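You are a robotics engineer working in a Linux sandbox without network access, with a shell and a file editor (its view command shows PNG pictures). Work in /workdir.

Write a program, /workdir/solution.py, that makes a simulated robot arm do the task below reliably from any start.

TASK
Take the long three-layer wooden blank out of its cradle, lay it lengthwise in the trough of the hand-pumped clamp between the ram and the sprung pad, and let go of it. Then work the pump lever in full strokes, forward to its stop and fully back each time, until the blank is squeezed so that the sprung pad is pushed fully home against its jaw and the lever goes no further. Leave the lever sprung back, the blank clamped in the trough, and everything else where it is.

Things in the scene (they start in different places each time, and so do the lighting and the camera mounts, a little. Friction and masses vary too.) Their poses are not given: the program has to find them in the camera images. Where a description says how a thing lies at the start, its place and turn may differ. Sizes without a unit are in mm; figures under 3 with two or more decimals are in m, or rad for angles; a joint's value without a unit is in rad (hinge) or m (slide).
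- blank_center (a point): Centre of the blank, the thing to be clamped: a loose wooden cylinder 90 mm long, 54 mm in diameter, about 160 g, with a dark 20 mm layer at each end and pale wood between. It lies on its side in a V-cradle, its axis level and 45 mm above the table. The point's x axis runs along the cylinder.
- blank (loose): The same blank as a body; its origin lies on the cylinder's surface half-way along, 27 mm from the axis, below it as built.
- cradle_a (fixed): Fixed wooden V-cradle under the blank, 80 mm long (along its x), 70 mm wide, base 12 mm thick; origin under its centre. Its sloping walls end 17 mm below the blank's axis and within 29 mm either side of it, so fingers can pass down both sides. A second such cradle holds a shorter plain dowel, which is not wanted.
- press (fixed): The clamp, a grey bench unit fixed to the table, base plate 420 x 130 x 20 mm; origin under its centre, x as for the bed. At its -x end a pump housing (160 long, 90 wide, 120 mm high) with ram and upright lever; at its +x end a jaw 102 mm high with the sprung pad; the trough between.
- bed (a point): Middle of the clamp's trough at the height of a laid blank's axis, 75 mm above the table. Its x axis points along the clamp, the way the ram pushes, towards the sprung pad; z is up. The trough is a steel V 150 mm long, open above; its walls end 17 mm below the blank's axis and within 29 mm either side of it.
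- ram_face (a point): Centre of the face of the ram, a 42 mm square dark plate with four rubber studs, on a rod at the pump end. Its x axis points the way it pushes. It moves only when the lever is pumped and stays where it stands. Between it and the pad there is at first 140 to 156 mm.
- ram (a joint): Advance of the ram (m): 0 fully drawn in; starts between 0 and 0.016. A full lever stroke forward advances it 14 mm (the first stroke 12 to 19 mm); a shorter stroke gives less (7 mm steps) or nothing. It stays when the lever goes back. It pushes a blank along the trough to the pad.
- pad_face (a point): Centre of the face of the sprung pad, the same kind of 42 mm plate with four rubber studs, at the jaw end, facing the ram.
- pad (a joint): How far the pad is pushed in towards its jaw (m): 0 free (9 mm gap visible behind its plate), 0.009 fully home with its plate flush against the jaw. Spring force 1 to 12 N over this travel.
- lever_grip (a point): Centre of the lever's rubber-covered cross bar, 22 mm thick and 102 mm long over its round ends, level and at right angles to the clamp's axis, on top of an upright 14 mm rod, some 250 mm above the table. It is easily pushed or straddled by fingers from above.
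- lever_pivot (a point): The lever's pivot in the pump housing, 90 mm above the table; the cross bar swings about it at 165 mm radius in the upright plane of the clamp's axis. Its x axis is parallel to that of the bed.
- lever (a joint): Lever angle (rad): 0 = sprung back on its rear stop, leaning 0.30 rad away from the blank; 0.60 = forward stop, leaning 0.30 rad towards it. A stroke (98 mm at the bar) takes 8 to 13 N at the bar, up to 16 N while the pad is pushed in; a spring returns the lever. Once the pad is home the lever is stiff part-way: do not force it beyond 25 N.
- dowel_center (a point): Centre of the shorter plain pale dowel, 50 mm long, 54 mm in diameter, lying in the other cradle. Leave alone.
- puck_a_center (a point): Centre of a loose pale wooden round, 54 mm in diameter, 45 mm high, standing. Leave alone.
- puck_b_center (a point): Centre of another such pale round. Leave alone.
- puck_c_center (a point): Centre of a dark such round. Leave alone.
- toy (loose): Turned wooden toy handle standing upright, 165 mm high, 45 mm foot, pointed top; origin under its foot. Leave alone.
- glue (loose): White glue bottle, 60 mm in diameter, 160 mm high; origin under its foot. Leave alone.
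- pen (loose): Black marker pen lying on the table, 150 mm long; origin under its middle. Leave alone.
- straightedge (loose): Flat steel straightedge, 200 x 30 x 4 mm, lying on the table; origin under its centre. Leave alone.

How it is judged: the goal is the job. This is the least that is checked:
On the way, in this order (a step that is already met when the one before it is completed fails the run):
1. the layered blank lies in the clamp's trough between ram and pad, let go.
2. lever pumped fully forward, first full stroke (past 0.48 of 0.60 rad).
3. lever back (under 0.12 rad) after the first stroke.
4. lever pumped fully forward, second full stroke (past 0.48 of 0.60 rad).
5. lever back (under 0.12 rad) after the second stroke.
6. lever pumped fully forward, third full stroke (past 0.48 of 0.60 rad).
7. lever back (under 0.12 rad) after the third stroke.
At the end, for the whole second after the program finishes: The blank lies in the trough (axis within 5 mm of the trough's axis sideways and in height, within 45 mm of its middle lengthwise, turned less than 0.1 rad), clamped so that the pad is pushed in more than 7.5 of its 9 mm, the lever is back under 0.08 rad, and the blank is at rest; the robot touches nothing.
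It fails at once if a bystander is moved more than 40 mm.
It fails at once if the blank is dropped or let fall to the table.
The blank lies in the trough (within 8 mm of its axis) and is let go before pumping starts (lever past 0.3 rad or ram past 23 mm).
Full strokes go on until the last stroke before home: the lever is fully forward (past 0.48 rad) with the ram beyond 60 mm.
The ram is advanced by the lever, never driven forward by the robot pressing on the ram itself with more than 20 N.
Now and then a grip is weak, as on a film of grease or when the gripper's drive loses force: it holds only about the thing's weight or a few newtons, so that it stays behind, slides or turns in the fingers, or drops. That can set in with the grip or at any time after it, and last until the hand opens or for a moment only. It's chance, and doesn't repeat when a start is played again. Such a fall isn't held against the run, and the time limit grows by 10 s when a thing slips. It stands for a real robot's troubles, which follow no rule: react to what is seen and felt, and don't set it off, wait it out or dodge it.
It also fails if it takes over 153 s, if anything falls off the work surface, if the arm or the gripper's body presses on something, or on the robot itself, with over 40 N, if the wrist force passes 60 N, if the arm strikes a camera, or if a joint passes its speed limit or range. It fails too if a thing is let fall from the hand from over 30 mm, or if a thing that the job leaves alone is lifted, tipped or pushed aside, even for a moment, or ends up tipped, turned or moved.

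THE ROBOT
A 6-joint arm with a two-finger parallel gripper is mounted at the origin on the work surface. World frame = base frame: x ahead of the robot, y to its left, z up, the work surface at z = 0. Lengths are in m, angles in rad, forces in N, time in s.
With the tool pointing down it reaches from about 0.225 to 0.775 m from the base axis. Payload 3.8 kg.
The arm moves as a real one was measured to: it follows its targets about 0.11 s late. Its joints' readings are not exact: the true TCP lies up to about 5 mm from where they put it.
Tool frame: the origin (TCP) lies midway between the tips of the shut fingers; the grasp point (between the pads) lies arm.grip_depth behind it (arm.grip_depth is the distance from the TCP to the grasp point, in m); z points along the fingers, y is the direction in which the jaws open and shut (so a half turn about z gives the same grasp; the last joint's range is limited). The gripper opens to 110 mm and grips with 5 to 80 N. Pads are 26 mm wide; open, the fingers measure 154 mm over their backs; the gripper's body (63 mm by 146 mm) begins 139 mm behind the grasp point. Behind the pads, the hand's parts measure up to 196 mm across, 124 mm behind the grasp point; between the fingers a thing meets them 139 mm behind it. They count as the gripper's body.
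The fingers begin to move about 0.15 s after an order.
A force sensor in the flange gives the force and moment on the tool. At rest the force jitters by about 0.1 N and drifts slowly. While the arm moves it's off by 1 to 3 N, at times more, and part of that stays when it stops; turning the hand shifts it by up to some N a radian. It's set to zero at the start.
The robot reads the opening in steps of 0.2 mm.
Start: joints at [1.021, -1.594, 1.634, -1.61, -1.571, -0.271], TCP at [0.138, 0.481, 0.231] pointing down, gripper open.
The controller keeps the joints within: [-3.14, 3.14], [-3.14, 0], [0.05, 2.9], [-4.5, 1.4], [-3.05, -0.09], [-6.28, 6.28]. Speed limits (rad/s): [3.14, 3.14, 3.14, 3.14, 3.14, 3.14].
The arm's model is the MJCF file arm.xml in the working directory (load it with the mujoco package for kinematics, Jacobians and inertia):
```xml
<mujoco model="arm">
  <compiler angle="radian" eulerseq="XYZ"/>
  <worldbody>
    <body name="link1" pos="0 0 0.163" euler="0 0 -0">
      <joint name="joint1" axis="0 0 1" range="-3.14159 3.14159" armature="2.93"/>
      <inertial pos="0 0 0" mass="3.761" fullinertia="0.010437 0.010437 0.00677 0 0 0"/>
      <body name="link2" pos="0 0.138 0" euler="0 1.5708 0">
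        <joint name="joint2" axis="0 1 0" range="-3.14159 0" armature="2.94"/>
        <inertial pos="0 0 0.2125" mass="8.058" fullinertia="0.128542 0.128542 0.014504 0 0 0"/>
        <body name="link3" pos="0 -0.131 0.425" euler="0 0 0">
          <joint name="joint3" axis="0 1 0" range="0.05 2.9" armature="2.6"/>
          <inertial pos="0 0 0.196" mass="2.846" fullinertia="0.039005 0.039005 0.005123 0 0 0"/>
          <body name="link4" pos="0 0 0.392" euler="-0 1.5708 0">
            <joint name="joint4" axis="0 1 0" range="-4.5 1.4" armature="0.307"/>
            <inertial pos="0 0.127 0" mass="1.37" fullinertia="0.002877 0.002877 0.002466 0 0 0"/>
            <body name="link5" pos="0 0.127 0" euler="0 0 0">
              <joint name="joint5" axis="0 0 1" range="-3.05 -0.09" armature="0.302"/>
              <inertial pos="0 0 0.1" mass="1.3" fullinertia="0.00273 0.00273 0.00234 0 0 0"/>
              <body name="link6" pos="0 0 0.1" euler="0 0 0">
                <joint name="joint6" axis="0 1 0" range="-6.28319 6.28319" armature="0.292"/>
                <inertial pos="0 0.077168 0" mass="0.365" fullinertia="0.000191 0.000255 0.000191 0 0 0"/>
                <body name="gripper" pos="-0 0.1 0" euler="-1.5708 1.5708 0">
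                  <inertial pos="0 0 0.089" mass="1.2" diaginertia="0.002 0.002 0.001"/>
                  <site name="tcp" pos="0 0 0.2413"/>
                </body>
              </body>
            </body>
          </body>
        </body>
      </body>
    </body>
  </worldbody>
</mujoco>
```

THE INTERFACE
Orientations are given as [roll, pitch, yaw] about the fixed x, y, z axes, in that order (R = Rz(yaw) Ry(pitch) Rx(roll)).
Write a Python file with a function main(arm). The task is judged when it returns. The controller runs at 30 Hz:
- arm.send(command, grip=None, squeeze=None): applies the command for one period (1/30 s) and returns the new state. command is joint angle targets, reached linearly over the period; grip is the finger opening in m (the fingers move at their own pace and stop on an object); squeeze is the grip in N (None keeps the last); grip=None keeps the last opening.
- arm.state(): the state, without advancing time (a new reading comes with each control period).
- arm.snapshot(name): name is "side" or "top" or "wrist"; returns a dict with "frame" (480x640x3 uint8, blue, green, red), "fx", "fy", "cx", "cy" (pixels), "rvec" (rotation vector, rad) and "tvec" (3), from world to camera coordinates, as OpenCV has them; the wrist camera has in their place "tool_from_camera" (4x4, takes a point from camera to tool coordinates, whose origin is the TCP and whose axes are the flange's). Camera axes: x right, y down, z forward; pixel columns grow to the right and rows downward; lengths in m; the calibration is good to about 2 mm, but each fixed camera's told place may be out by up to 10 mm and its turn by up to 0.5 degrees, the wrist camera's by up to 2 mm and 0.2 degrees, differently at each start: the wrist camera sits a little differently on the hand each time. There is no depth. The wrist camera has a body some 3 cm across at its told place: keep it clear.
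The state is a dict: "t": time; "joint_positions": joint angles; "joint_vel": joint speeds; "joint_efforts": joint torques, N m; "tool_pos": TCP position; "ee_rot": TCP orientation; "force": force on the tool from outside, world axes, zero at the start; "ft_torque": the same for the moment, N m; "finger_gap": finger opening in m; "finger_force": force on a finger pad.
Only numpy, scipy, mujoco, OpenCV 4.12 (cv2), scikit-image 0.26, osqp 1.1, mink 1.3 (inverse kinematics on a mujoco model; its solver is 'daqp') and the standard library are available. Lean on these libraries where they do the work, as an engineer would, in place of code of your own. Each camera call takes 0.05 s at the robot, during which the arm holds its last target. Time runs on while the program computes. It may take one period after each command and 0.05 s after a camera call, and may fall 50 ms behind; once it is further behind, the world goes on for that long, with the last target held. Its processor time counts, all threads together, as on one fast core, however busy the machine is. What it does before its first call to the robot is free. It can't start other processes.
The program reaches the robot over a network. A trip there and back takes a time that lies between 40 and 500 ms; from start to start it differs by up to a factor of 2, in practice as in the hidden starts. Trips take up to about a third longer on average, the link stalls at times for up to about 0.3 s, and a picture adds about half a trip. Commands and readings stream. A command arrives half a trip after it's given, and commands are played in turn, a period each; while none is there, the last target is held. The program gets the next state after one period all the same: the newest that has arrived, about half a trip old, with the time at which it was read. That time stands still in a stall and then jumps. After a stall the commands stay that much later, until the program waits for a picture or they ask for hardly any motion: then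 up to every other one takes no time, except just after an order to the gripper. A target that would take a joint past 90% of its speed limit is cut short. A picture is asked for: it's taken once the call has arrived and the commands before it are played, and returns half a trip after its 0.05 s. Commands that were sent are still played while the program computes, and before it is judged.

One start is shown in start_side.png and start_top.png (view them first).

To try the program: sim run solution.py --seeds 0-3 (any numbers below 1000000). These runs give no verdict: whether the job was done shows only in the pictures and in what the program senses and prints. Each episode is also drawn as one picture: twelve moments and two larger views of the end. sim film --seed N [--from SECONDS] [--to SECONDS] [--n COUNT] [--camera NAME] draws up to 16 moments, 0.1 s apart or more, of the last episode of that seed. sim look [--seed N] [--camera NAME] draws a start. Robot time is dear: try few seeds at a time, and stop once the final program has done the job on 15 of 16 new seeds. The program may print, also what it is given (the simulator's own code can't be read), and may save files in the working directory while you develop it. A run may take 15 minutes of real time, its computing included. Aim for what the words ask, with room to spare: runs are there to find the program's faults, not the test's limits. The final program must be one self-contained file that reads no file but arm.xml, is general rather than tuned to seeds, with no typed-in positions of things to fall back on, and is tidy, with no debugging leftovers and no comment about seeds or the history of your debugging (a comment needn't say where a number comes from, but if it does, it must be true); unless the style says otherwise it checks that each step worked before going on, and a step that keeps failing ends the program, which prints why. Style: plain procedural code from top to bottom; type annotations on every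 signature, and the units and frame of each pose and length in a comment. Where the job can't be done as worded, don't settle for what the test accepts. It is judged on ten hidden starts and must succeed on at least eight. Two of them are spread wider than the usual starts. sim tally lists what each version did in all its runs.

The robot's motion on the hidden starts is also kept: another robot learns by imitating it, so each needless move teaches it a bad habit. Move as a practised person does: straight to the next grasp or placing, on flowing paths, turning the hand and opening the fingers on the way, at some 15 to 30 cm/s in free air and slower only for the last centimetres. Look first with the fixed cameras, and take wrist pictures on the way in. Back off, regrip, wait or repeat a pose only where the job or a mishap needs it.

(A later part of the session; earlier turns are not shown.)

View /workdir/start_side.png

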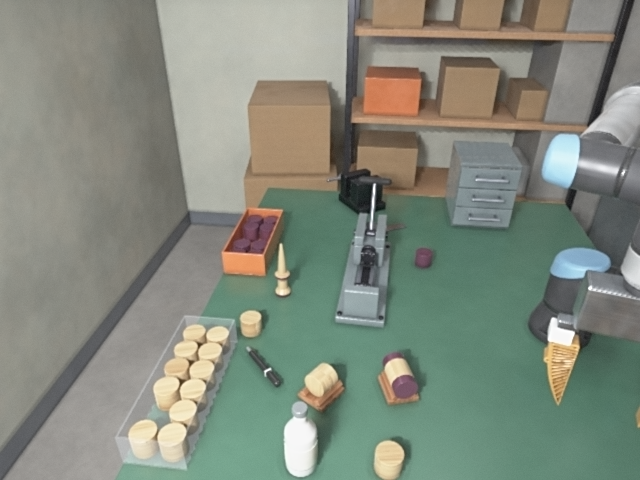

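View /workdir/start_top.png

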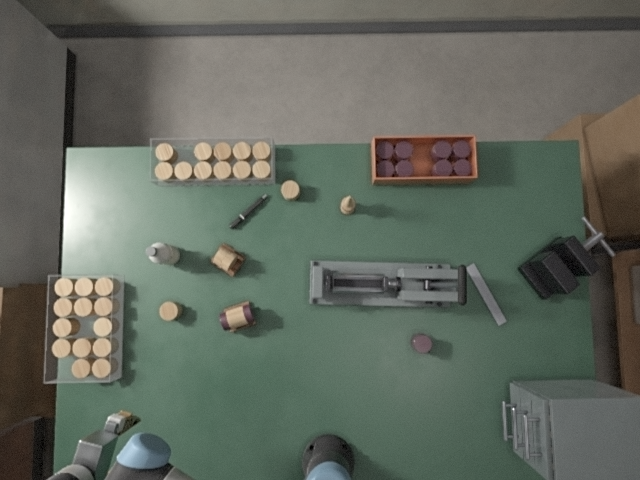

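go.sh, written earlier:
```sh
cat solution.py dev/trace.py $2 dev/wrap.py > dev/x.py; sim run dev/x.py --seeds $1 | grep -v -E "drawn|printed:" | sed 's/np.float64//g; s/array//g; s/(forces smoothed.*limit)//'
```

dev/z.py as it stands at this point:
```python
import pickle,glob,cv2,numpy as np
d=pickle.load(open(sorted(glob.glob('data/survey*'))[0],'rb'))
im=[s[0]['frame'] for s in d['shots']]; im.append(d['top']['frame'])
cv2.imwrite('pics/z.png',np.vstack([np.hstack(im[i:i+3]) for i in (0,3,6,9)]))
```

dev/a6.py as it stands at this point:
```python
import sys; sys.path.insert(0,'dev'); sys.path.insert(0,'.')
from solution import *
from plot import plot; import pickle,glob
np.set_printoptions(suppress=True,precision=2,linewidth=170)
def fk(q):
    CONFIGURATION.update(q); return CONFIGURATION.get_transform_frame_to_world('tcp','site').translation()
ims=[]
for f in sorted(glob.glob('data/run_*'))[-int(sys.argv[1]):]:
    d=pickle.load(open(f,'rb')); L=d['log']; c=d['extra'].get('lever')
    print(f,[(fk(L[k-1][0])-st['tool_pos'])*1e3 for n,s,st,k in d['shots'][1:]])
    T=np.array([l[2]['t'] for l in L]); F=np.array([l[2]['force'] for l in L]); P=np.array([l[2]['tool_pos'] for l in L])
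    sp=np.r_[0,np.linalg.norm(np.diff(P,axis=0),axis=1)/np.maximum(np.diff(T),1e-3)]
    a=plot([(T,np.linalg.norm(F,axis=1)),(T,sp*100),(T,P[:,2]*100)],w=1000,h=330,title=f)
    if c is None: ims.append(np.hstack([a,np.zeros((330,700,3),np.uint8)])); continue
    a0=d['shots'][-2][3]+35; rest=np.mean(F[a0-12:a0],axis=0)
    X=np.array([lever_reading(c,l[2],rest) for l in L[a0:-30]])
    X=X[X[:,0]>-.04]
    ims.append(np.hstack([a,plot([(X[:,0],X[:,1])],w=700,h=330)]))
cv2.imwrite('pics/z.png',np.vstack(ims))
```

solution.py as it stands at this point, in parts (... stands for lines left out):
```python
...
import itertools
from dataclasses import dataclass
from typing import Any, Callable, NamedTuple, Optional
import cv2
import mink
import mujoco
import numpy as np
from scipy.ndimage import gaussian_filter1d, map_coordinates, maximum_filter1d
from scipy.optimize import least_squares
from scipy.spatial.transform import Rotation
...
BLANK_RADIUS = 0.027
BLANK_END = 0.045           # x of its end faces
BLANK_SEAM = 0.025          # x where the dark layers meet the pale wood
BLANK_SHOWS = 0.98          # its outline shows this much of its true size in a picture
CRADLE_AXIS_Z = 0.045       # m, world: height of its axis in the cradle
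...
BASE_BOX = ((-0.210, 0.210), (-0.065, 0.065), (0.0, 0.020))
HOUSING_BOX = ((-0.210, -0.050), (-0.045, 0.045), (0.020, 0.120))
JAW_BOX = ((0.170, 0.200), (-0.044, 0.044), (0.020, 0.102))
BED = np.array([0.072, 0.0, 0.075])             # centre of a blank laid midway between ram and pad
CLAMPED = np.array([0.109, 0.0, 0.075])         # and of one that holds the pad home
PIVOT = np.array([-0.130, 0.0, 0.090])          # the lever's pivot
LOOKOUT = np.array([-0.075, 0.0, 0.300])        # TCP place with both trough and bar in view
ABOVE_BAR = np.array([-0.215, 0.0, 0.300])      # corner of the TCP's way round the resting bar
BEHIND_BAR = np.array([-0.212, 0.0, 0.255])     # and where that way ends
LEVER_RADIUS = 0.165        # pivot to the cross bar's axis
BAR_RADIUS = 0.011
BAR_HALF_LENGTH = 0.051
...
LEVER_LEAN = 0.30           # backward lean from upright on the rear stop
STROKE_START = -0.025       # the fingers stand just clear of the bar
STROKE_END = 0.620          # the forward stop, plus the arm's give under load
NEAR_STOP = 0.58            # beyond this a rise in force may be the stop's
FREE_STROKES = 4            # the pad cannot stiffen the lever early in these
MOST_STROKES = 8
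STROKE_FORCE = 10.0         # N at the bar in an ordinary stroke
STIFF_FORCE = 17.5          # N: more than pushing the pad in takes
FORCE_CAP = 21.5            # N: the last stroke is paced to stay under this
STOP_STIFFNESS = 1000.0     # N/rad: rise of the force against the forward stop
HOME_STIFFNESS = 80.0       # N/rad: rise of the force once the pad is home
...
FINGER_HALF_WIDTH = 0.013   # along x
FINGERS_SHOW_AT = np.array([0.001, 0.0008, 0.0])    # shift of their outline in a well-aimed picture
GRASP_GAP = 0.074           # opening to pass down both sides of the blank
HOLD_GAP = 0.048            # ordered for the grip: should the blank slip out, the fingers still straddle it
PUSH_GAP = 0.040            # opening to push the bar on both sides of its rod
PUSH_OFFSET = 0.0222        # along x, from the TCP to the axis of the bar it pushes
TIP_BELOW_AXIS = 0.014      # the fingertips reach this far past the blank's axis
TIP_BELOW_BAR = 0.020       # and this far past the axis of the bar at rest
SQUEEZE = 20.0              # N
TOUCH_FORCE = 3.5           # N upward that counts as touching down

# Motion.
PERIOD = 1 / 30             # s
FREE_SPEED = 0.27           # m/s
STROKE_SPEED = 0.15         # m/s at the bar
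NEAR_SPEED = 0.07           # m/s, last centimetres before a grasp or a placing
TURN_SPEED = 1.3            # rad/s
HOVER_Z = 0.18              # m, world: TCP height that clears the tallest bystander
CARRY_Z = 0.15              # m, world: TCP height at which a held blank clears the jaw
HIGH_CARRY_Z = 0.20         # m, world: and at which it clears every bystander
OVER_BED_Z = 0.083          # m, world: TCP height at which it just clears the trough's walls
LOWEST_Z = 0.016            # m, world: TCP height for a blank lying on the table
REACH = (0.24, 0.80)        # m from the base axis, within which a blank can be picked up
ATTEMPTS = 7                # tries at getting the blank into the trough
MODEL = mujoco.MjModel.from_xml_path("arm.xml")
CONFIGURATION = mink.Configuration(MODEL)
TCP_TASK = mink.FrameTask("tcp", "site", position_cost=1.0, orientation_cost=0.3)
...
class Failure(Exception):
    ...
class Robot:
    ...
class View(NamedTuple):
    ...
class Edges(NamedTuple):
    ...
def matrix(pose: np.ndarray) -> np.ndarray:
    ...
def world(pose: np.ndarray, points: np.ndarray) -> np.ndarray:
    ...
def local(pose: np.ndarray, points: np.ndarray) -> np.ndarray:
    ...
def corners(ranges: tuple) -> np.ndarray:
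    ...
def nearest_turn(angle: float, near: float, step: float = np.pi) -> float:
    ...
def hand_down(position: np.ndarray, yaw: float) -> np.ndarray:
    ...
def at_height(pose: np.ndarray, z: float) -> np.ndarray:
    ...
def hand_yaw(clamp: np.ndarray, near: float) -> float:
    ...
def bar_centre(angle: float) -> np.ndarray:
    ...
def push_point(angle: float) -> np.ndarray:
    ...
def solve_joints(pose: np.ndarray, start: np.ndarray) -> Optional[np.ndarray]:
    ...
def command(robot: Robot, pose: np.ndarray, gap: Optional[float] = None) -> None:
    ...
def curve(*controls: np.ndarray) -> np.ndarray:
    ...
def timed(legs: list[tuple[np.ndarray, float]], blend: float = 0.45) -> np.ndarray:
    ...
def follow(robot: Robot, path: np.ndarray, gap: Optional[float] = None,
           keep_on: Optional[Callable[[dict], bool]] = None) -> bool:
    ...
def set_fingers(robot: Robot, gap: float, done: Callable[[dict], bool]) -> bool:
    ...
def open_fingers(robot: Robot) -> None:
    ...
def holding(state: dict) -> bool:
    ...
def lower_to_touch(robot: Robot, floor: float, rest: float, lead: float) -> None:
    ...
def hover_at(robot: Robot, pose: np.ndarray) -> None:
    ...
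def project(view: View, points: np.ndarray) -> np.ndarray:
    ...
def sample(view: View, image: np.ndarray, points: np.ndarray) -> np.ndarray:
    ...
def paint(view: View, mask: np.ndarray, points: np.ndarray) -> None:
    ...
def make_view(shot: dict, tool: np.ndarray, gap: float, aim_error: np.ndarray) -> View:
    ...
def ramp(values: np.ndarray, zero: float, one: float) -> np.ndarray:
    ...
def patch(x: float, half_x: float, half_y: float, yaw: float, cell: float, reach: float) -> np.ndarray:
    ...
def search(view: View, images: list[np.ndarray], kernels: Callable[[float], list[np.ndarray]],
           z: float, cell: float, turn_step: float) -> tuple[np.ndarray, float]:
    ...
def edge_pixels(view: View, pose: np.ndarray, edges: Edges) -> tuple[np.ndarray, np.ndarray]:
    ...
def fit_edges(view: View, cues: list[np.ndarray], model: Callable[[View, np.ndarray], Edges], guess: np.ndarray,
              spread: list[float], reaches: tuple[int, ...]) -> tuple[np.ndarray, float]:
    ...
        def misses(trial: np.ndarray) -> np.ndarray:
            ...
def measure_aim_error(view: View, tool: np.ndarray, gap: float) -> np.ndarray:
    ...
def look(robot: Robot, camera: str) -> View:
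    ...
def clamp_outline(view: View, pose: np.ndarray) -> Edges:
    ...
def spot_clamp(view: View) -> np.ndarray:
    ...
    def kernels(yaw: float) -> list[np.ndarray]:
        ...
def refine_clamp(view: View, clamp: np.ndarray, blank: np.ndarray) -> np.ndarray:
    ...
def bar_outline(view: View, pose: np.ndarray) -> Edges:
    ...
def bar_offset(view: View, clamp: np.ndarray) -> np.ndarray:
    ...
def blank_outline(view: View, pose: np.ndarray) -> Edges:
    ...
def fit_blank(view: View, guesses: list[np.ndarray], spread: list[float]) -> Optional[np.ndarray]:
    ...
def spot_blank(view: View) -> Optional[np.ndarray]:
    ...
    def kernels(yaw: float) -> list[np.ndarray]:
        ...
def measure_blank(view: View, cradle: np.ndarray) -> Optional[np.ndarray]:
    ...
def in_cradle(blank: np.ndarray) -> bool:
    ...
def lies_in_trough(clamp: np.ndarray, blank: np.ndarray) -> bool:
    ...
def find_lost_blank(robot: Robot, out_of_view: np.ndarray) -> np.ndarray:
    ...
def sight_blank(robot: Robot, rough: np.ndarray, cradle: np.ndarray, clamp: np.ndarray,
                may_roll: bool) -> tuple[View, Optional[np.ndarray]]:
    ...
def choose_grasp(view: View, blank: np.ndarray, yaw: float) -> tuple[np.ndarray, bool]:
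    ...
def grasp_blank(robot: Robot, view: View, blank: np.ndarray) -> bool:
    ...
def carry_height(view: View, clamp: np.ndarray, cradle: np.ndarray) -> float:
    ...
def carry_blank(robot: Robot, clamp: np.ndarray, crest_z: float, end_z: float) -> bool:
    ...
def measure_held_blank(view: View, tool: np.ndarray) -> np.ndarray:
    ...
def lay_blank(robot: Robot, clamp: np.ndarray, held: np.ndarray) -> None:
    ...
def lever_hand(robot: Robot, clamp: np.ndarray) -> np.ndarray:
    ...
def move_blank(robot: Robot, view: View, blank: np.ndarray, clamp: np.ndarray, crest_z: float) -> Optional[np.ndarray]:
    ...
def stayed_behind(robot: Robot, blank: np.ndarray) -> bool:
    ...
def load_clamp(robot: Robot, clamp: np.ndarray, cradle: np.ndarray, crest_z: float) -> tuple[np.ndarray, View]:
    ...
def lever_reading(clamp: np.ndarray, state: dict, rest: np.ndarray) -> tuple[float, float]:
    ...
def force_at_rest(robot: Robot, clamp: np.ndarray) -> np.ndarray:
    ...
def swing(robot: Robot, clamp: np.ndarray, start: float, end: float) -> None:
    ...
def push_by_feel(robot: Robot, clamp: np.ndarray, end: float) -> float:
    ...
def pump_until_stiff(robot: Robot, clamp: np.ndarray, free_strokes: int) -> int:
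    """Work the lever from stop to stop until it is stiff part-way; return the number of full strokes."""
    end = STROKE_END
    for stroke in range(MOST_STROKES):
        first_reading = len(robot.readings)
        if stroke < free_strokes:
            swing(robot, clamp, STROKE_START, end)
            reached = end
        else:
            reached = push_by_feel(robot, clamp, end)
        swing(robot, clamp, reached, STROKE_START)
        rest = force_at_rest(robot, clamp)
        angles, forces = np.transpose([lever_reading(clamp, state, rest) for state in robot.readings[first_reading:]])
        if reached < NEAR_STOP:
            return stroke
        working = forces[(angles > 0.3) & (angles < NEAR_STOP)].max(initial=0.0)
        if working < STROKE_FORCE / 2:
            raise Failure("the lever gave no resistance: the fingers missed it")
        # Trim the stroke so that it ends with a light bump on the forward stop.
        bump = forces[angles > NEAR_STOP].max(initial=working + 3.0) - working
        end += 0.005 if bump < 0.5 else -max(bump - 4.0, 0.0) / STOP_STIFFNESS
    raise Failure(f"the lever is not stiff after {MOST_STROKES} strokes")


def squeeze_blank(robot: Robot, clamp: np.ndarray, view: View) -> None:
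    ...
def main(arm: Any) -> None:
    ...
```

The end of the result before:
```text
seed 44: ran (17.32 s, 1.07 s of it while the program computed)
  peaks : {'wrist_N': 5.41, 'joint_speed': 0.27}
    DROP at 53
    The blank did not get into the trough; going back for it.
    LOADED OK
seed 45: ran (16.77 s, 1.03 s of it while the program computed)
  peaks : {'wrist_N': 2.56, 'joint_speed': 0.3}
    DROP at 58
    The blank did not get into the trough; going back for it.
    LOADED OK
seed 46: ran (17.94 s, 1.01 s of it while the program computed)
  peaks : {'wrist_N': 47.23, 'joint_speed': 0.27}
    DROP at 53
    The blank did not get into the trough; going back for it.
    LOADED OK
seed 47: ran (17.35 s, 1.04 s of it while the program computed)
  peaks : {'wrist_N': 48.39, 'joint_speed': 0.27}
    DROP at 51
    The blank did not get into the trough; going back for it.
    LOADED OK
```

```bash
cd /workdir; sed -i 's/^SQUEEZE = 20.0/SQUEEZE = 18.0/' solution.py; sim run solution.py --seeds 2000-2007 | grep -v -E "printed:|drawn" | sed 's/(forces smoothed.*limit)//'; sim run solution.py --seeds 2008-2015 | grep -v -E "printed:|drawn" | sed 's/(forces smoothed.*limit)//'; sim tally | tail -1
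python - <<'E'
import cv2,glob,numpy as np,os
fs=[max(glob.glob(f'pics/film_*_{s}.png'),key=os.path.getmtime) for s in range(2000,2016)]
im=[cv2.imread(f)[675:] for f in fs]; im=[np.hstack([i[:,190:390],i[90:400,700:1100].repeat(1,0) if 0 else cv2.resize(i[90:400,700:1100],(290,i.shape[0]))]) if 0 else np.hstack([i[:400,190:390][::1],cv2.copyMakeBorder(i[100:400,720:1020],50,50,0,0,0)]) for i in im]
cv2.imwrite('pics/z.png',np.vstack([np.hstack(im[k:k+4]) for k in range(0,16,4)]))
E
```

View /workdir/pics/z.png

```text
seed 2000: ran (37.68 s, 0.56 s of it while the program computed)
  peaks : {'wrist_N': 20.82, 'joint_speed': 0.22}
    Done: the lever is back after 5 full strokes and a stiff one; the blank is seen 0.7 mm from its place with the pad home.
seed 2001: ran (31.85 s, 0.57 s of it while the program computed)
  peaks : {'wrist_N': 21.1, 'joint_speed': 0.27}
    Done: the lever is back after 4 full strokes and a stiff one; the blank is seen 0.9 mm from its place with the pad home.
seed 2002: ran (31.52 s, 0.66 s of it while the program computed)
  peaks : {'wrist_N': 20.51, 'joint_speed': 0.24}
    Done: the lever is back after 4 full strokes and a stiff one; the blank is seen 1.7 mm from its place with the pad home.
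seed 2003: ran (32.59 s, 0.65 s of it while the program computed)
  peaks : {'wrist_N': 21.32, 'joint_speed': 0.26}
    Done: the lever is back after 4 full strokes and a stiff one; the blank is seen 1.3 mm from its place with the pad home.
seed 2004: ran (42.18 s, 0.67 s of it while the program computed)
  peaks : {'wrist_N': 20.28, 'joint_speed': 0.24}
    The blank did not get into the trough; going back for it.
    Done: the lever is back after 5 full strokes and a stiff one; the blank is seen 1.2 mm from its place with the pad home.
seed 2005: ran (34.49 s, 0.55 s of it while the program computed)
  peaks : {'wrist_N': 21.27, 'joint_speed': 0.28}
    Done: the lever is back after 5 full strokes and a stiff one; the blank is seen 0.7 mm from its place with the pad home.
seed 2006: ran (34.03 s, 0.61 s of it while the program computed)
  peaks : {'wrist_N': 20.81, 'joint_speed': 0.23}
    Done: the lever is back after 5 full strokes and a stiff one; the blank is seen 1.4 mm from its place with the pad home.
seed 2007: ran (36.08 s, 0.57 s of it while the program computed)
  peaks : {'wrist_N': 20.7, 'joint_speed': 0.4}
    The blank did not get into the trough; going back for it.
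    Done: the lever is back after 4 full strokes and a stiff one; the blank is seen 1.3 mm from its place with the pad home.
8 run
seed 2008: ran (37.82 s, 0.49 s of it while the program computed)
  peaks : {'wrist_N': 20.48, 'joint_speed': 0.28}
    Done: the lever is back after 5 full strokes and a stiff one; the blank is seen 1.5 mm from its place with the pad home.
seed 2009: ran (32.58 s, 0.5 s of it while the program computed)
  peaks : {'wrist_N': 20.98, 'joint_speed': 0.23}
    Done: the lever is back after 5 full strokes and a stiff one; the blank is seen 1.4 mm from its place with the pad home.
seed 2010: ran (34.88 s, 0.52 s of it while the program computed)
  peaks : {'wrist_N': 21.29, 'joint_speed': 0.4}
    Done: the lever is back after 5 full strokes and a stiff one; the blank is seen 0.6 mm from its place with the pad home.
seed 2011: ran (34.4 s, 0.5 s of it while the program computed)
  peaks : {'wrist_N': 20.13, 'joint_speed': 0.39}
    Done: the lever is back after 5 full strokes and a stiff one; the blank is seen 1.3 mm from its place with the pad home.
seed 2012: ran (35.95 s, 0.62 s of it while the program computed)
  peaks : {'wrist_N': 21.33, 'joint_speed': 0.21}
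    Done: the lever is back after 5 full strokes and a stiff one; the blank is seen 1.0 mm from its place with the pad home.
seed 2013: ran (32.59 s, 0.47 s of it while the program computed)
  peaks : {'wrist_N': 20.97, 'joint_speed': 0.23}
    Done: the lever is back after 5 full strokes and a stiff one; the blank is seen 1.2 mm from its place with the pad home.
seed 2014: ran (32.73 s, 0.53 s of it while the program computed)
  peaks : {'wrist_N': 31.23, 'joint_speed': 0.24}
    Done: the lever is back after 5 full strokes and a stiff one; the blank is seen 0.9 mm from its place with the pad home.
seed 2015: ran (34.93 s, 0.51 s of it while the program computed)
  peaks : {'wrist_N': 21.26, 'joint_speed': 0.46}
    Done: the lever is back after 5 full strokes and a stiff one; the blank is seen 0.3 mm from its place with the pad home.
8 run
version 17, solution.py as it stands: 16 runs, on seeds 2000-2015; peak wrist force 31 N, highest fall 0 mm, largest shift of a thing to be left alone 0 mm
```

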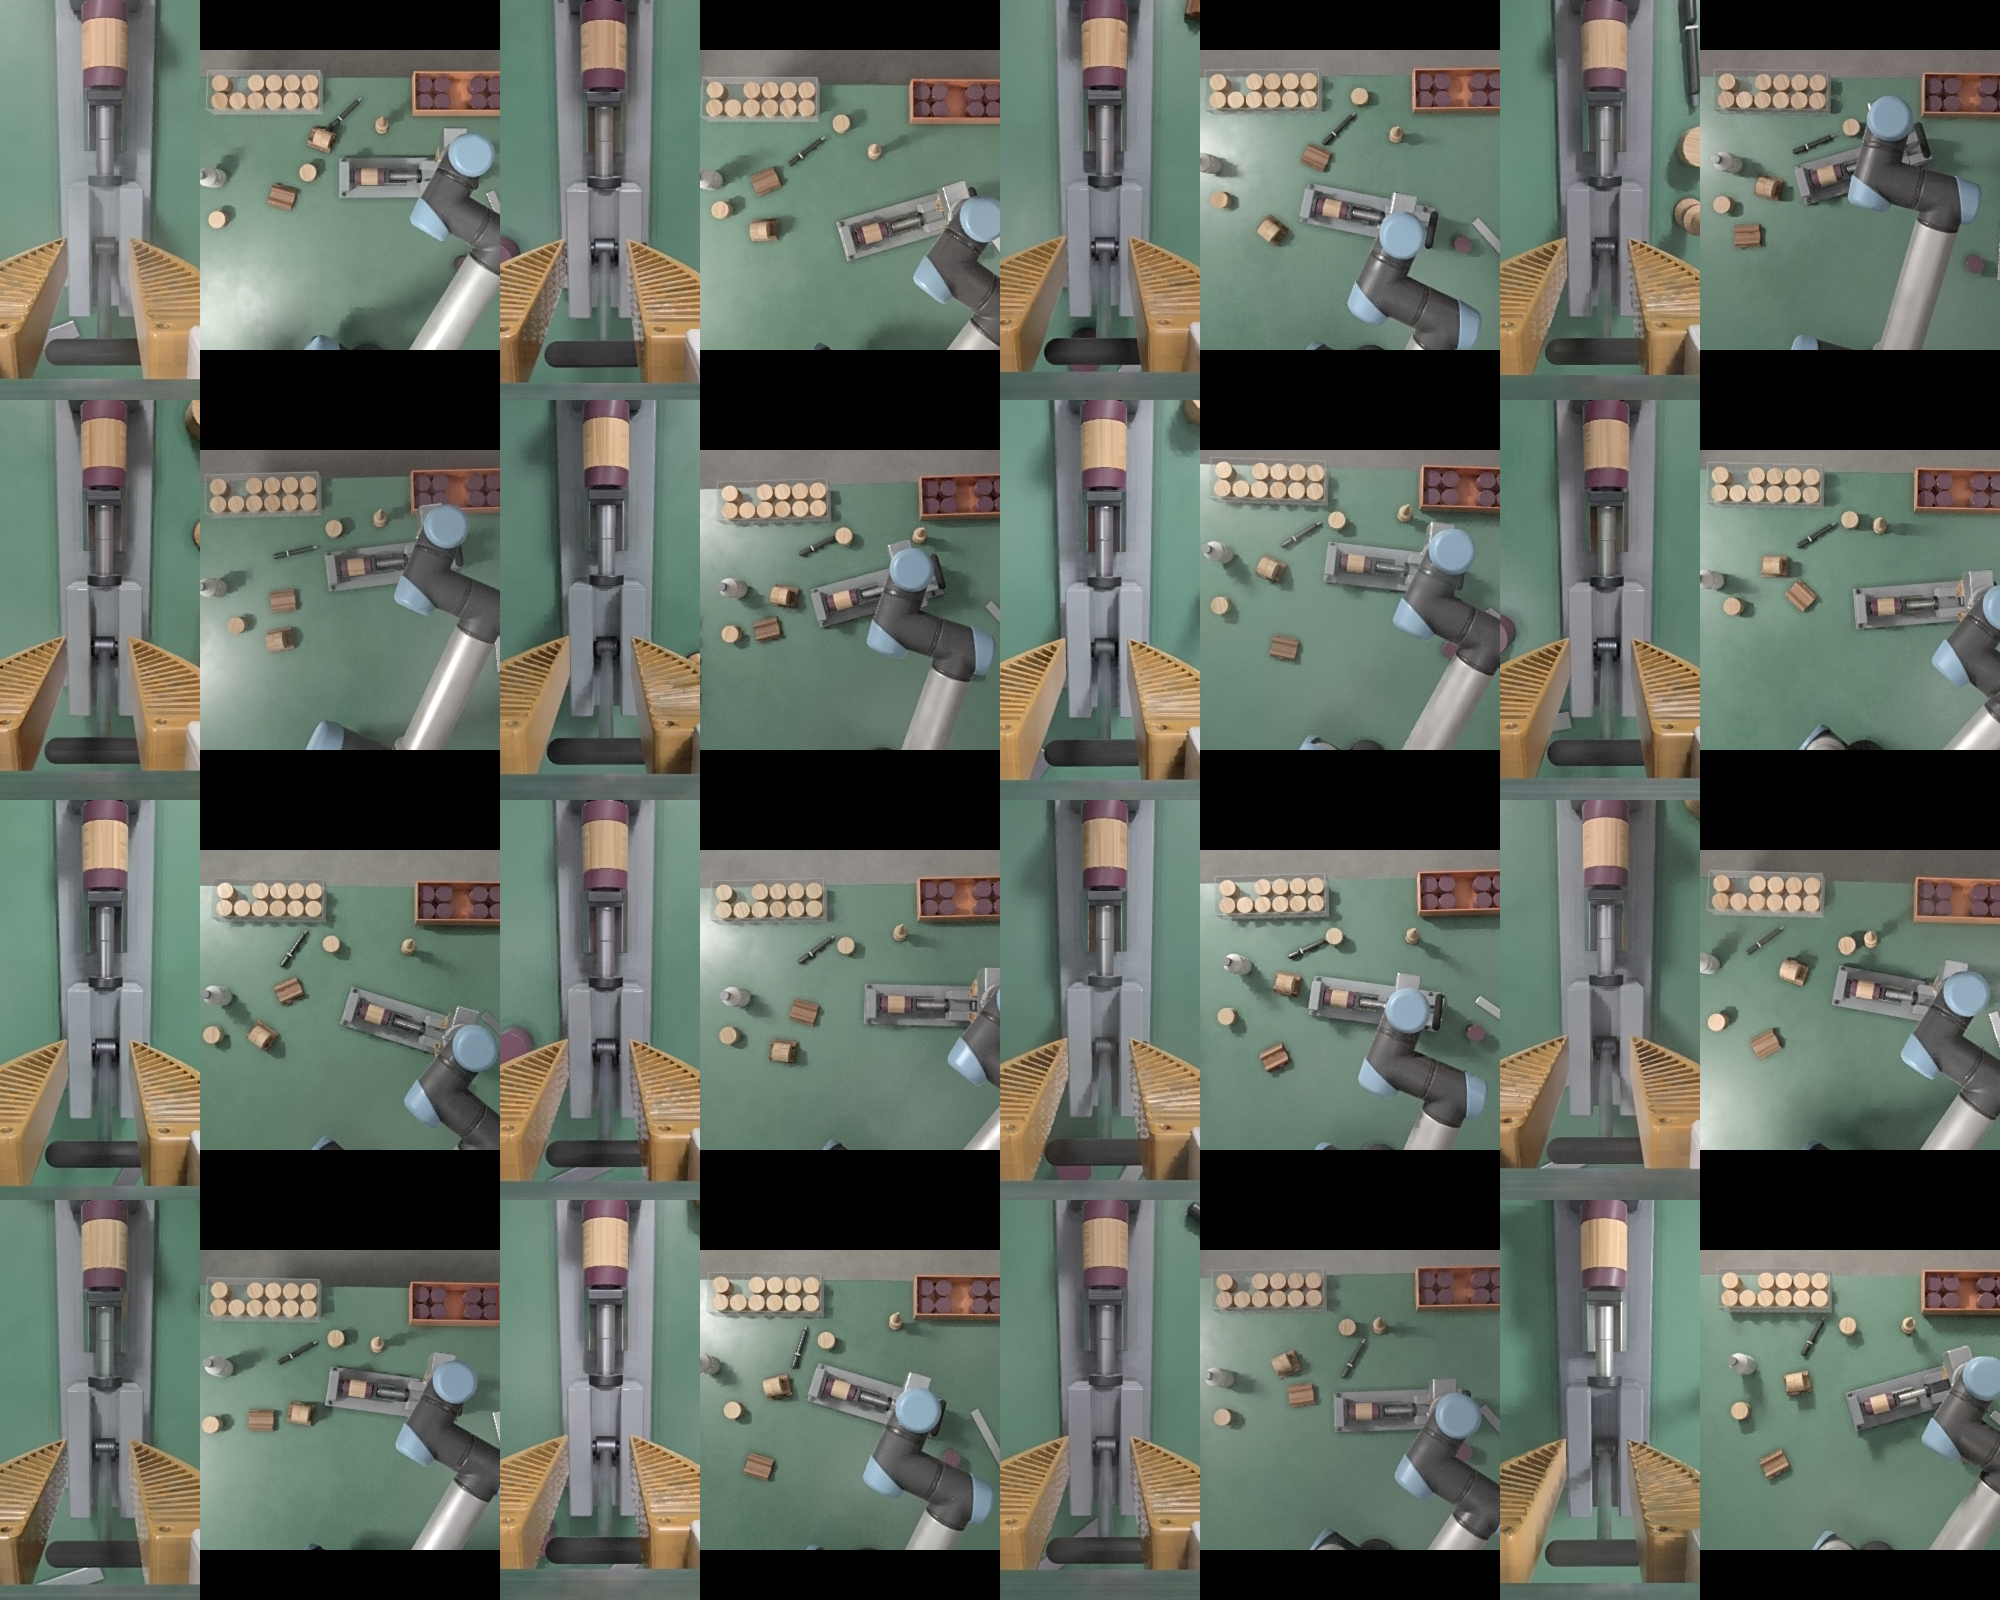

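```bash
cd /workdir; mv data/run_* data/b 2>/dev/null; tail -4 dev/lean.py > dev/pad.py; sh dev/go.sh 2002,2014 dev/pad.py | grep -E "seed|peaks|Done|lower_to|held|going"; sed -i "s/d\['shots'\]\[-2\]\[3\]/d['shots'][-3][3]/; s/L\[a0:-30\]/L[a0:d['shots'][-2][3]-30]/" dev/a6.py; python dev/a6.py 2 >/dev/null; python - <<'E'
import pickle,glob,cv2,numpy as np
S=[pickle.load(open(f,'rb'))['shots'] for f in sorted(glob.glob('data/run_*'))]
im=np.hstack([cv2.resize(s[-1][1]['frame'][90:220,190:425],(850,470),interpolation=cv2.INTER_CUBIC) for s in S])
cv2.imwrite('pics/z.png',np.vstack([cv2.imread('pics/z.png'),im]))
E
```

View /workdir/pics/z.png

```text
seed 2002: ran (33.52 s, 0.5 s of it while the program computed)
  peaks : {'wrist_N': 25.39, 'joint_speed': 0.24}
      measure_held_blank (([ 0.0002, -0.0001, -0.008 ]), (-0.03798422300004765))
      lower_to_touch ('t', 10.65, 'z', (0.0631), 'floor', (0.059), 'F', (5.6))
    Done: the lever is back after 4 full strokes and a stiff one; the blank is seen 1.7 mm from its place with the pad home.
seed 2014: ran (35.23 s, 0.38 s of it while the program computed)
  peaks : {'wrist_N': 24.2, 'joint_speed': 0.24}
      measure_held_blank (([ 0.0002,  0.0001, -0.0105]), (-0.0291276267731042))
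      lower_to_touch ('t', 10.2583, 'z', (0.0605), 'floor', (0.057), 'F', (3.8))
    Done: the lever is back after 5 full strokes and a stiff one; the blank is seen 0.9 mm from its place with the pad home.
```

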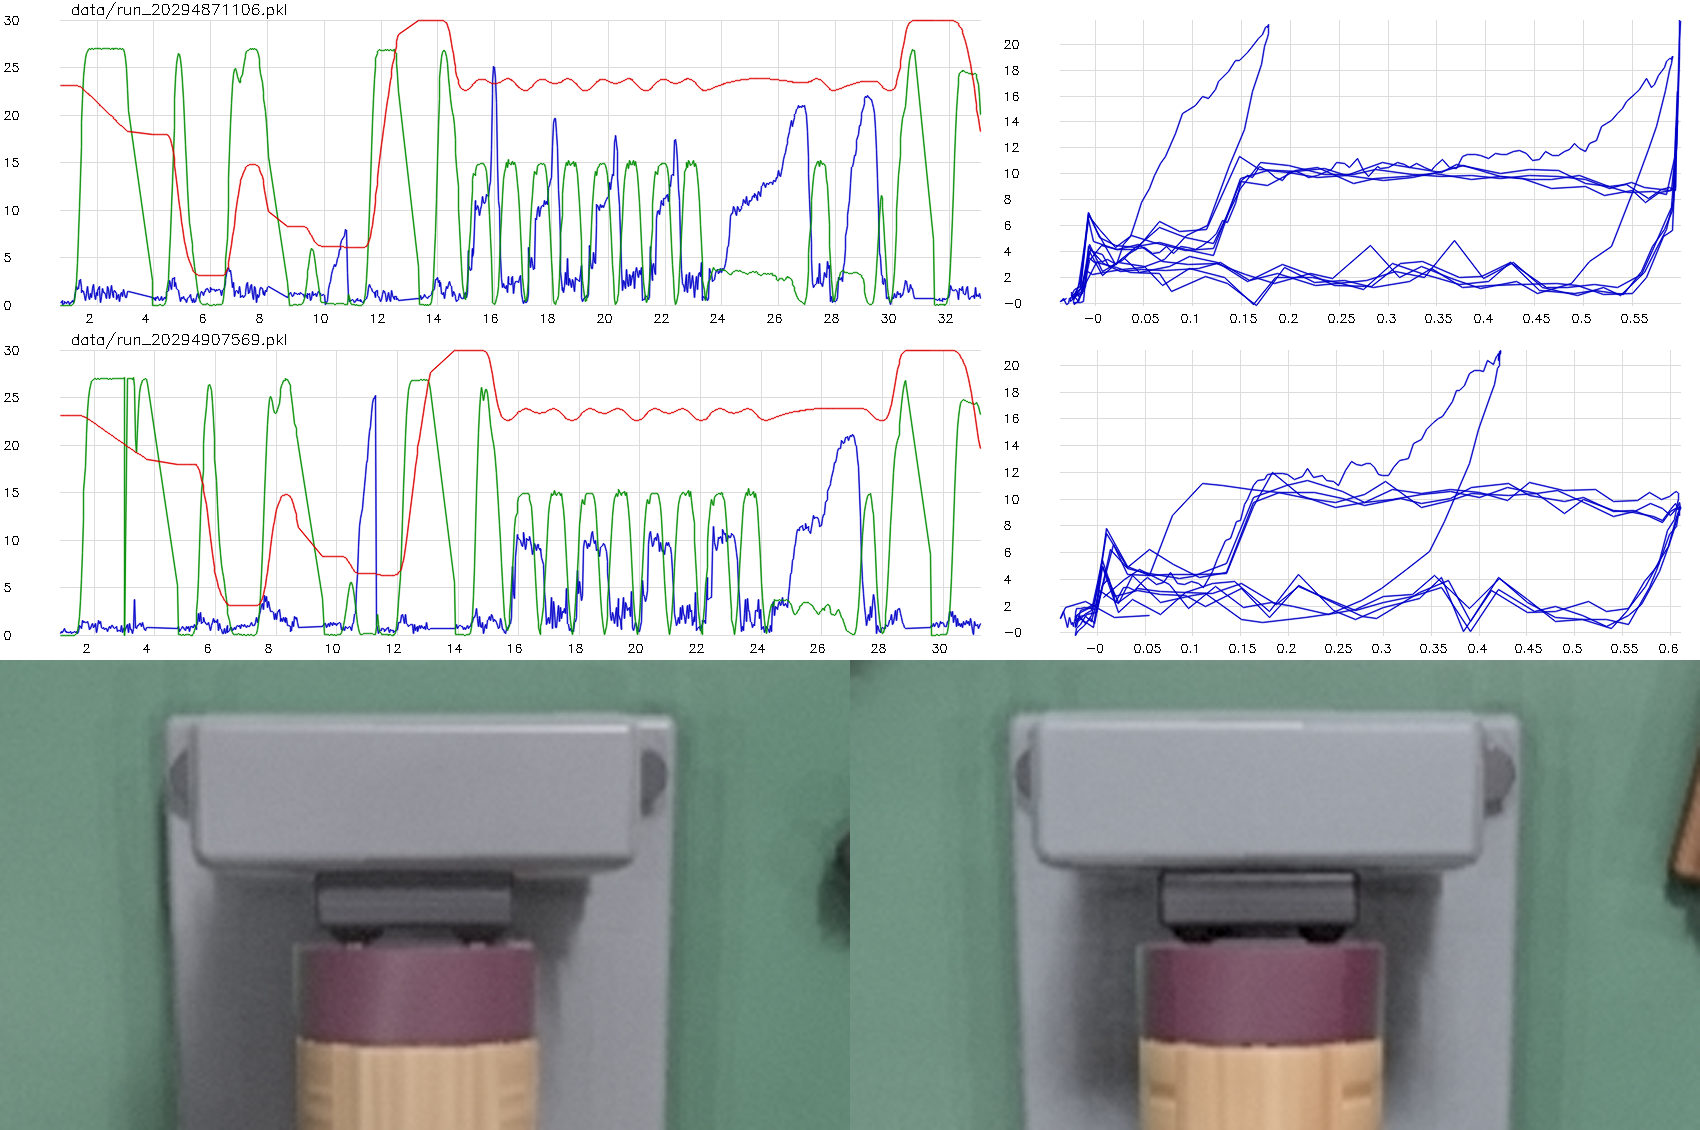

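```bash
cd /workdir; mv data/run_* data/b; python - <<'E'
s=open('solution.py').read()
a='''        bump = forces[angles > NEAR_STOP].max(initial=working + 3.0) - working
        end += 0.005 if bump < 0.5 else -max(bump - 4.0, 0.0) / STOP_STIFFNESS
'''
b='''        if np.count_nonzero(angles > NEAR_STOP) > 4:
            bump = forces[angles > NEAR_STOP].max() - working
            end += 0.005 if bump < 0.5 else -max(bump - 4.0, 0.0) / STOP_STIFFNESS
'''
assert a in s; open('solution.py','w').write(s.replace(a,b))
E
sh dev/go.sh 2002 | grep -E "seed|peaks|Done"; python - <<'E'
import sys; sys.path.insert(0,'.')
from solution import *
import pickle,glob
from scipy.signal import find_peaks
d=pickle.load(open(glob.glob('data/run_*')[0],'rb')); L=d['log'][d['shots'][-2][3]+25:]; c=d['extra']['lever']
X=np.array([lever_reading(c,l[2],L[0][2]['force']) for l in L])
for p in find_peaks(X[:,0],prominence=.1)[0]: print('end angle %.3f force %.1f'%(X[p,0],X[p-3:p+4,1].max()))
E
for r in 3000-3007 3008-3015; do sim run solution.py --seeds $r | grep -v -E "printed:|drawn" | sed 's/(forces smoothed.*limit)//'; done; sim tally | tail -1
python - <<'E'
import cv2,glob,numpy as np,os
fs=[max(glob.glob(f'pics/film_*_{s}.png'),key=os.path.getmtime) for s in range(3000,3016)]
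im=[cv2.imread(f)[675:] for f in fs]; im=[np.hstack([i[:400,190:390],cv2.copyMakeBorder(i[100:400,720:1020],50,50,0,0,0)]) for i in im]
cv2.imwrite('pics/z.png',np.vstack([np.hstack(im[k:k+4]) for k in range(0,16,4)]))
E
```

View /workdir/pics/z.png

```text
seed 2002: ran (31.17 s, 0.33 s of it while the program computed)
  peaks : {'wrist_N': 20.4, 'joint_speed': 0.24}
    Done: the lever is back after 4 full strokes and a stiff one; the blank is seen 1.7 mm from its place with the pad home.
end angle 0.606 force 16.9
end angle 0.606 force 16.5
end angle 0.605 force 15.2
end angle 0.605 force 14.7
end angle 0.401 force 22.0
seed 3000: ran (36.06 s, 0.52 s of it while the program computed)
  peaks : {'wrist_N': 20.32, 'joint_speed': 0.4}
    Done: the lever is back after 5 full strokes and a stiff one; the blank is seen 1.5 mm from its place with the pad home.
seed 3001: ran (35.27 s, 0.56 s of it while the program computed)
  peaks : {'wrist_N': 20.7, 'joint_speed': 0.3}
    Done: the lever is back after 5 full strokes and a stiff one; the blank is seen 0.7 mm from its place with the pad home.
seed 3002: ran (35.1 s, 0.57 s of it while the program computed)
  peaks : {'wrist_N': 20.05, 'joint_speed': 0.21}
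    Done: the lever is back after 5 full strokes and a stiff one; the blank is seen 0.9 mm from its place with the pad home.
seed 3003: ran (30.15 s, 0.57 s of it while the program computed)
  peaks : {'wrist_N': 20.56, 'joint_speed': 0.25}
    Done: the lever is back after 4 full strokes and a stiff one; the blank is seen 1.2 mm from its place with the pad home.
seed 3004: ran (35.09 s, 0.55 s of it while the program computed)
  peaks : {'wrist_N': 20.2, 'joint_speed': 0.29}
    Done: the lever is back after 5 full strokes and a stiff one; the blank is seen 0.6 mm from its place with the pad home.
seed 3005: ran (34.23 s, 0.5 s of it while the program computed)
  peaks : {'wrist_N': 21.85, 'joint_speed': 0.29}
    Done: the lever is back after 5 full strokes and a stiff one; the blank is seen 0.3 mm from its place with the pad home.
seed 3006: ran (28.88 s, 0.55 s of it while the program computed)
  peaks : {'wrist_N': 20.42, 'joint_speed': 0.4}
    Done: the lever is back after 4 full strokes and a stiff one; the blank is seen 1.0 mm from its place with the pad home.
seed 3007: ran (28.52 s, 0.52 s of it while the program computed)
  peaks : {'wrist_N': 20.38, 'joint_speed': 0.38}
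    Done: the lever is back after 4 full strokes and a stiff one; the blank is seen 0.7 mm from its place with the pad home.
8 run
seed 3008: ran (33.84 s, 0.51 s of it while the program computed)
  peaks : {'wrist_N': 21.26, 'joint_speed': 0.24}
    Done: the lever is back after 5 full strokes and a stiff one; the blank is seen 0.4 mm from its place with the pad home.
seed 3009: ran (30.27 s, 0.43 s of it while the program computed)
  peaks : {'wrist_N': 20.37, 'joint_speed': 0.24}
    Done: the lever is back after 4 full strokes and a stiff one; the blank is seen 1.7 mm from its place with the pad home.
seed 3010: ran (29.85 s, 0.57 s of it while the program computed)
  peaks : {'wrist_N': 20.02, 'joint_speed': 0.52}
    Done: the lever is back after 4 full strokes and a stiff one; the blank is seen 1.8 mm from its place with the pad home.
seed 3011: ran (33.89 s, 0.59 s of it while the program computed)
  peaks : {'wrist_N': 20.18, 'joint_speed': 0.33}
    Done: the lever is back after 5 full strokes and a stiff one; the blank is seen 0.0 mm from its place with the pad home.
seed 3012: ran (30.72 s, 0.57 s of it while the program computed)
  peaks : {'wrist_N': 20.32, 'joint_speed': 0.21}
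    Done: the lever is back after 4 full strokes and a stiff one; the blank is seen 0.7 mm from its place with the pad home.
seed 3013: ran (33.99 s, 0.51 s of it while the program computed)
  peaks : {'wrist_N': 21.57, 'joint_speed': 0.22}
    Done: the lever is back after 5 full strokes and a stiff one; the blank is seen 1.4 mm from its place with the pad home.
seed 3014: ran (32.06 s, 0.43 s of it while the program computed)
  peaks : {'wrist_N': 21.44, 'joint_speed': 0.25}
    Done: the lever is back after 4 full strokes and a stiff one; the blank is seen 0.8 mm from its place with the pad home.
seed 3015: ran (34.42 s, 0.61 s of it while the program computed)
  peaks : {'wrist_N': 20.63, 'joint_speed': 0.31}
    Done: the lever is back after 5 full strokes and a stiff one; the blank is seen 0.2 mm from its place with the pad home.
8 run
version 20, solution.py as it stands: 16 runs, on seeds 3000-3015; peak wrist force 22 N, highest fall 0 mm, largest shift of a thing to be left alone 0 mm
```

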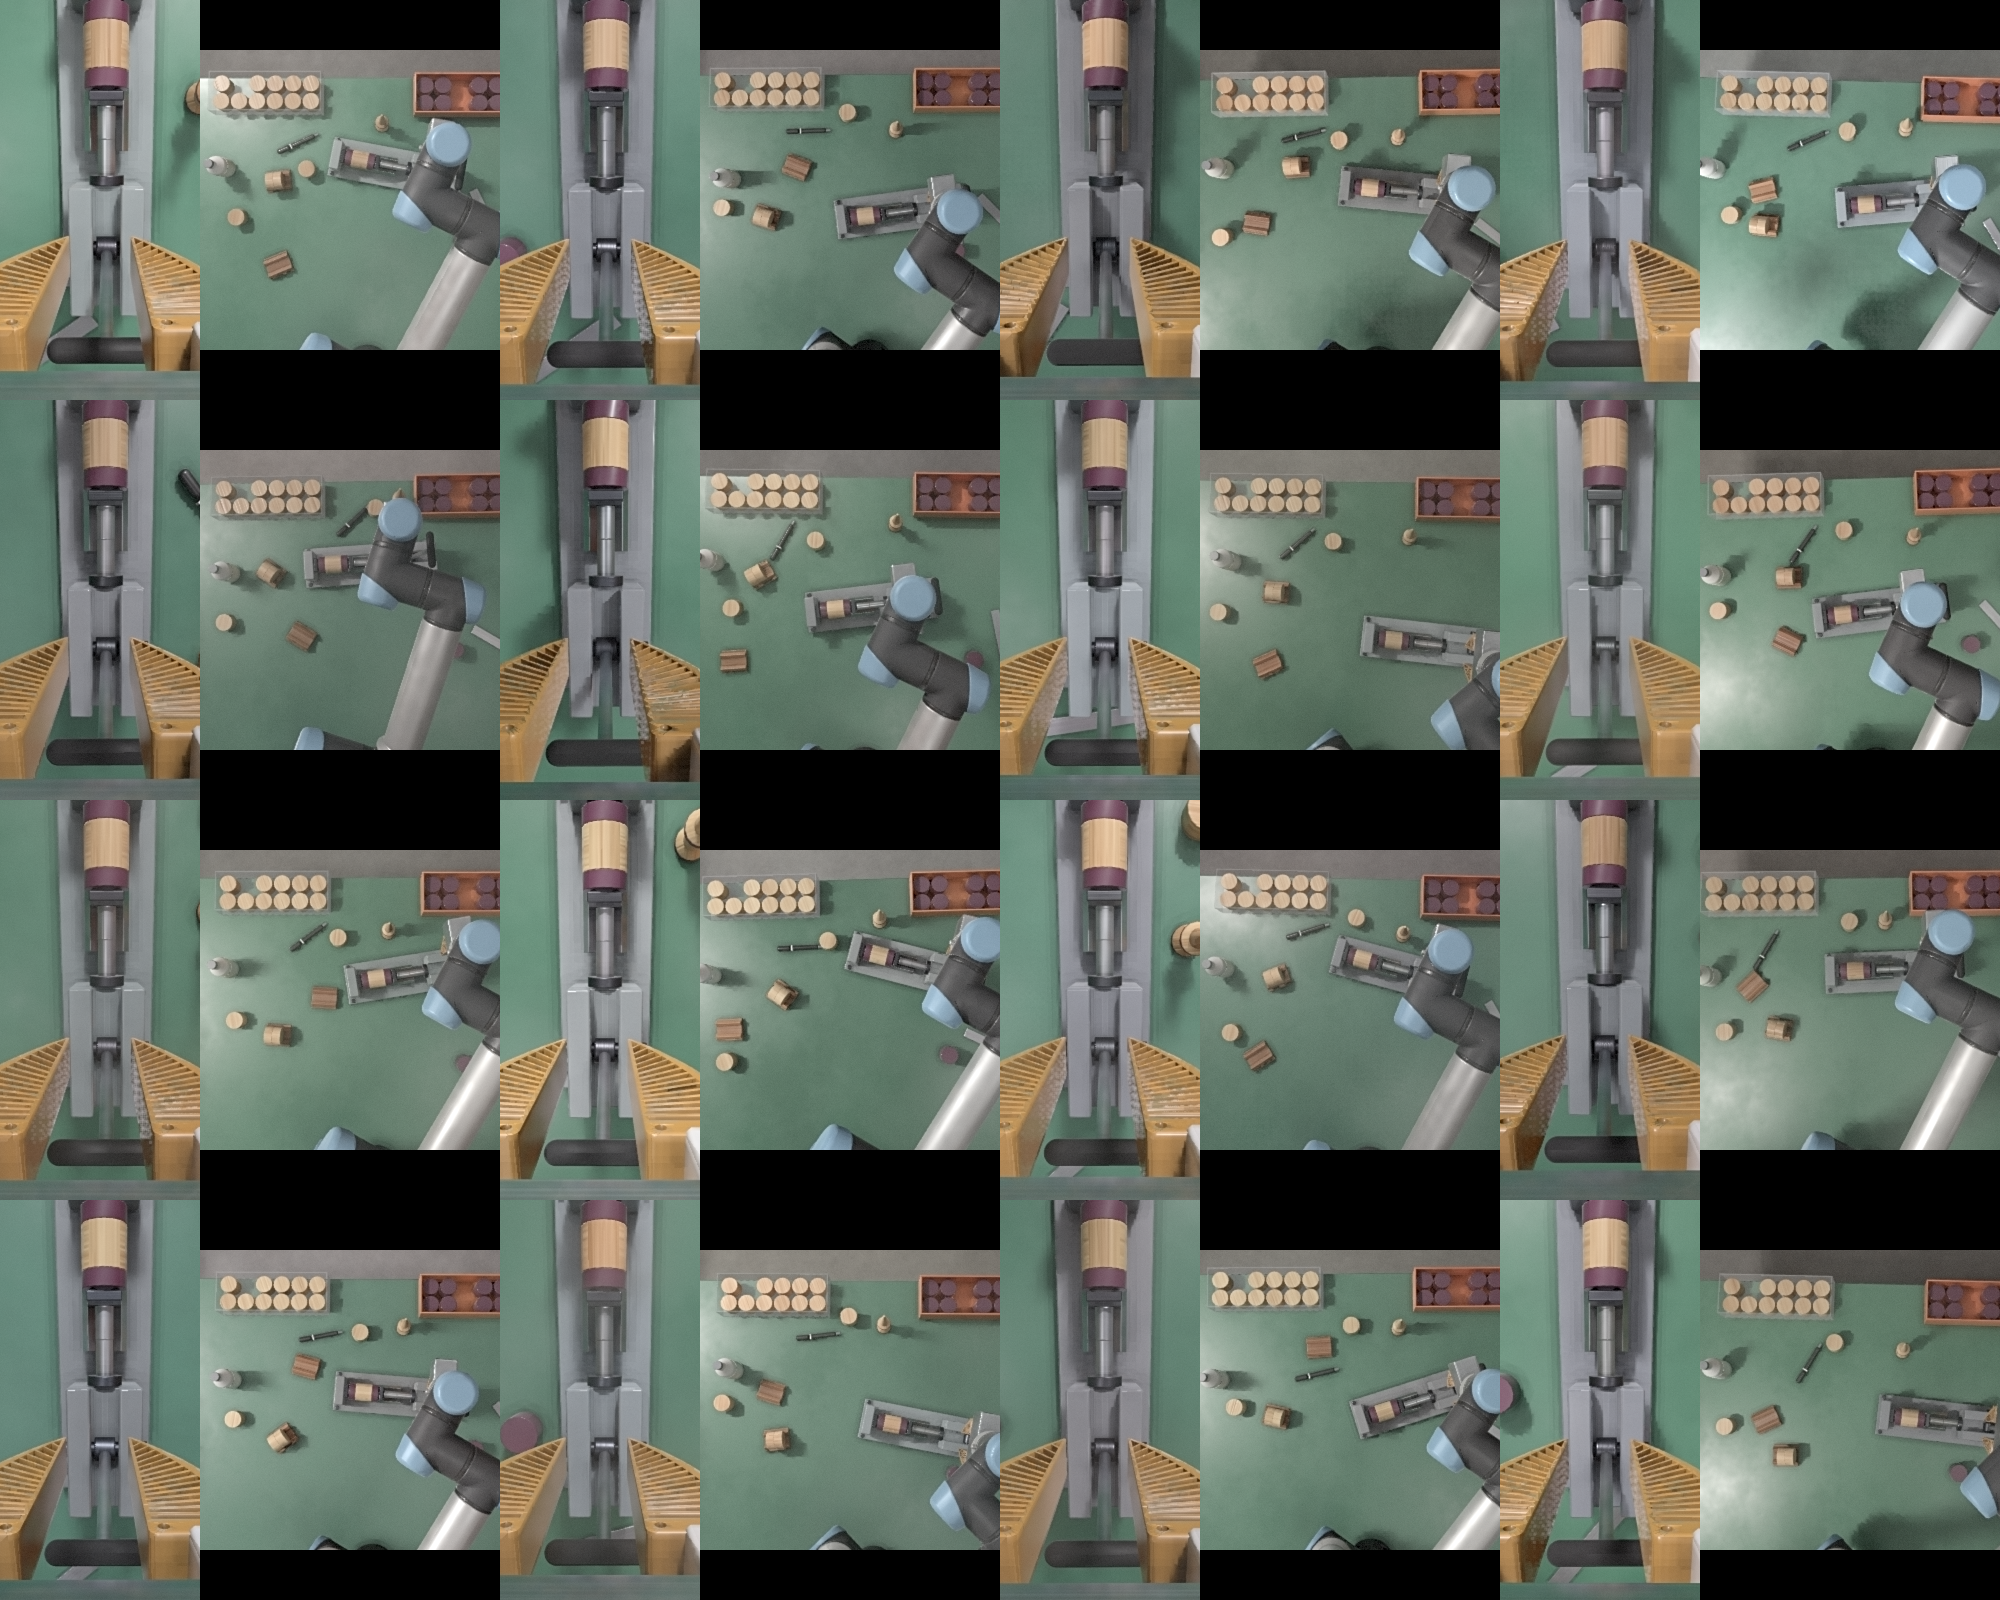

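```bash
cd /workdir; sim tally | tail -7; python -m py_compile solution.py && echo compiles; grep -n -i -E "seed|debug|pickle|open\(|TODO" solution.py; grep -n "print(" solution.py; rm -rf __pycache__
```

```text
version 14, solution.py: 8 runs, on seeds 1000-1007; peak wrist force 22 N, highest fall 0 mm, largest shift of a thing to be left alone 0 mm
version 15, dev/x.py: 4 runs, on seeds 1000-1001,1005-1006; peak wrist force 31 N, highest fall 0 mm, largest shift of a thing to be left alone 0 mm
version 16, dev/x.py: 4 runs, on seeds 44-47; peak wrist force 48 N, highest fall 31 mm, largest shift of a thing to be left alone 0 mm
version 17, solution.py: 16 runs, on seeds 2000-2015; peak wrist force 31 N, highest fall 0 mm, largest shift of a thing to be left alone 0 mm
version 18, dev/x.py: 2 runs, on seeds 2002,2014; peak wrist force 25 N, highest fall 0 mm, largest shift of a thing to be left alone 0 mm
version 19, dev/x.py: 1 runs, on seeds 2002; peak wrist force 20 N, highest fall 0 mm, largest shift of a thing to be left alone 0 mm
version 20, solution.py as it stands: 16 runs, on seeds 3000-3015; peak wrist force 22 N, highest fall 0 mm, largest shift of a thing to be left alone 0 mm
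compiles
747:            print("The blank did not get into the trough; going back for it.")
867:            print(f"Done: the lever is back after {strokes} full strokes and a stiff one; "
887:        print(f"Stopped: {failure}.")
```

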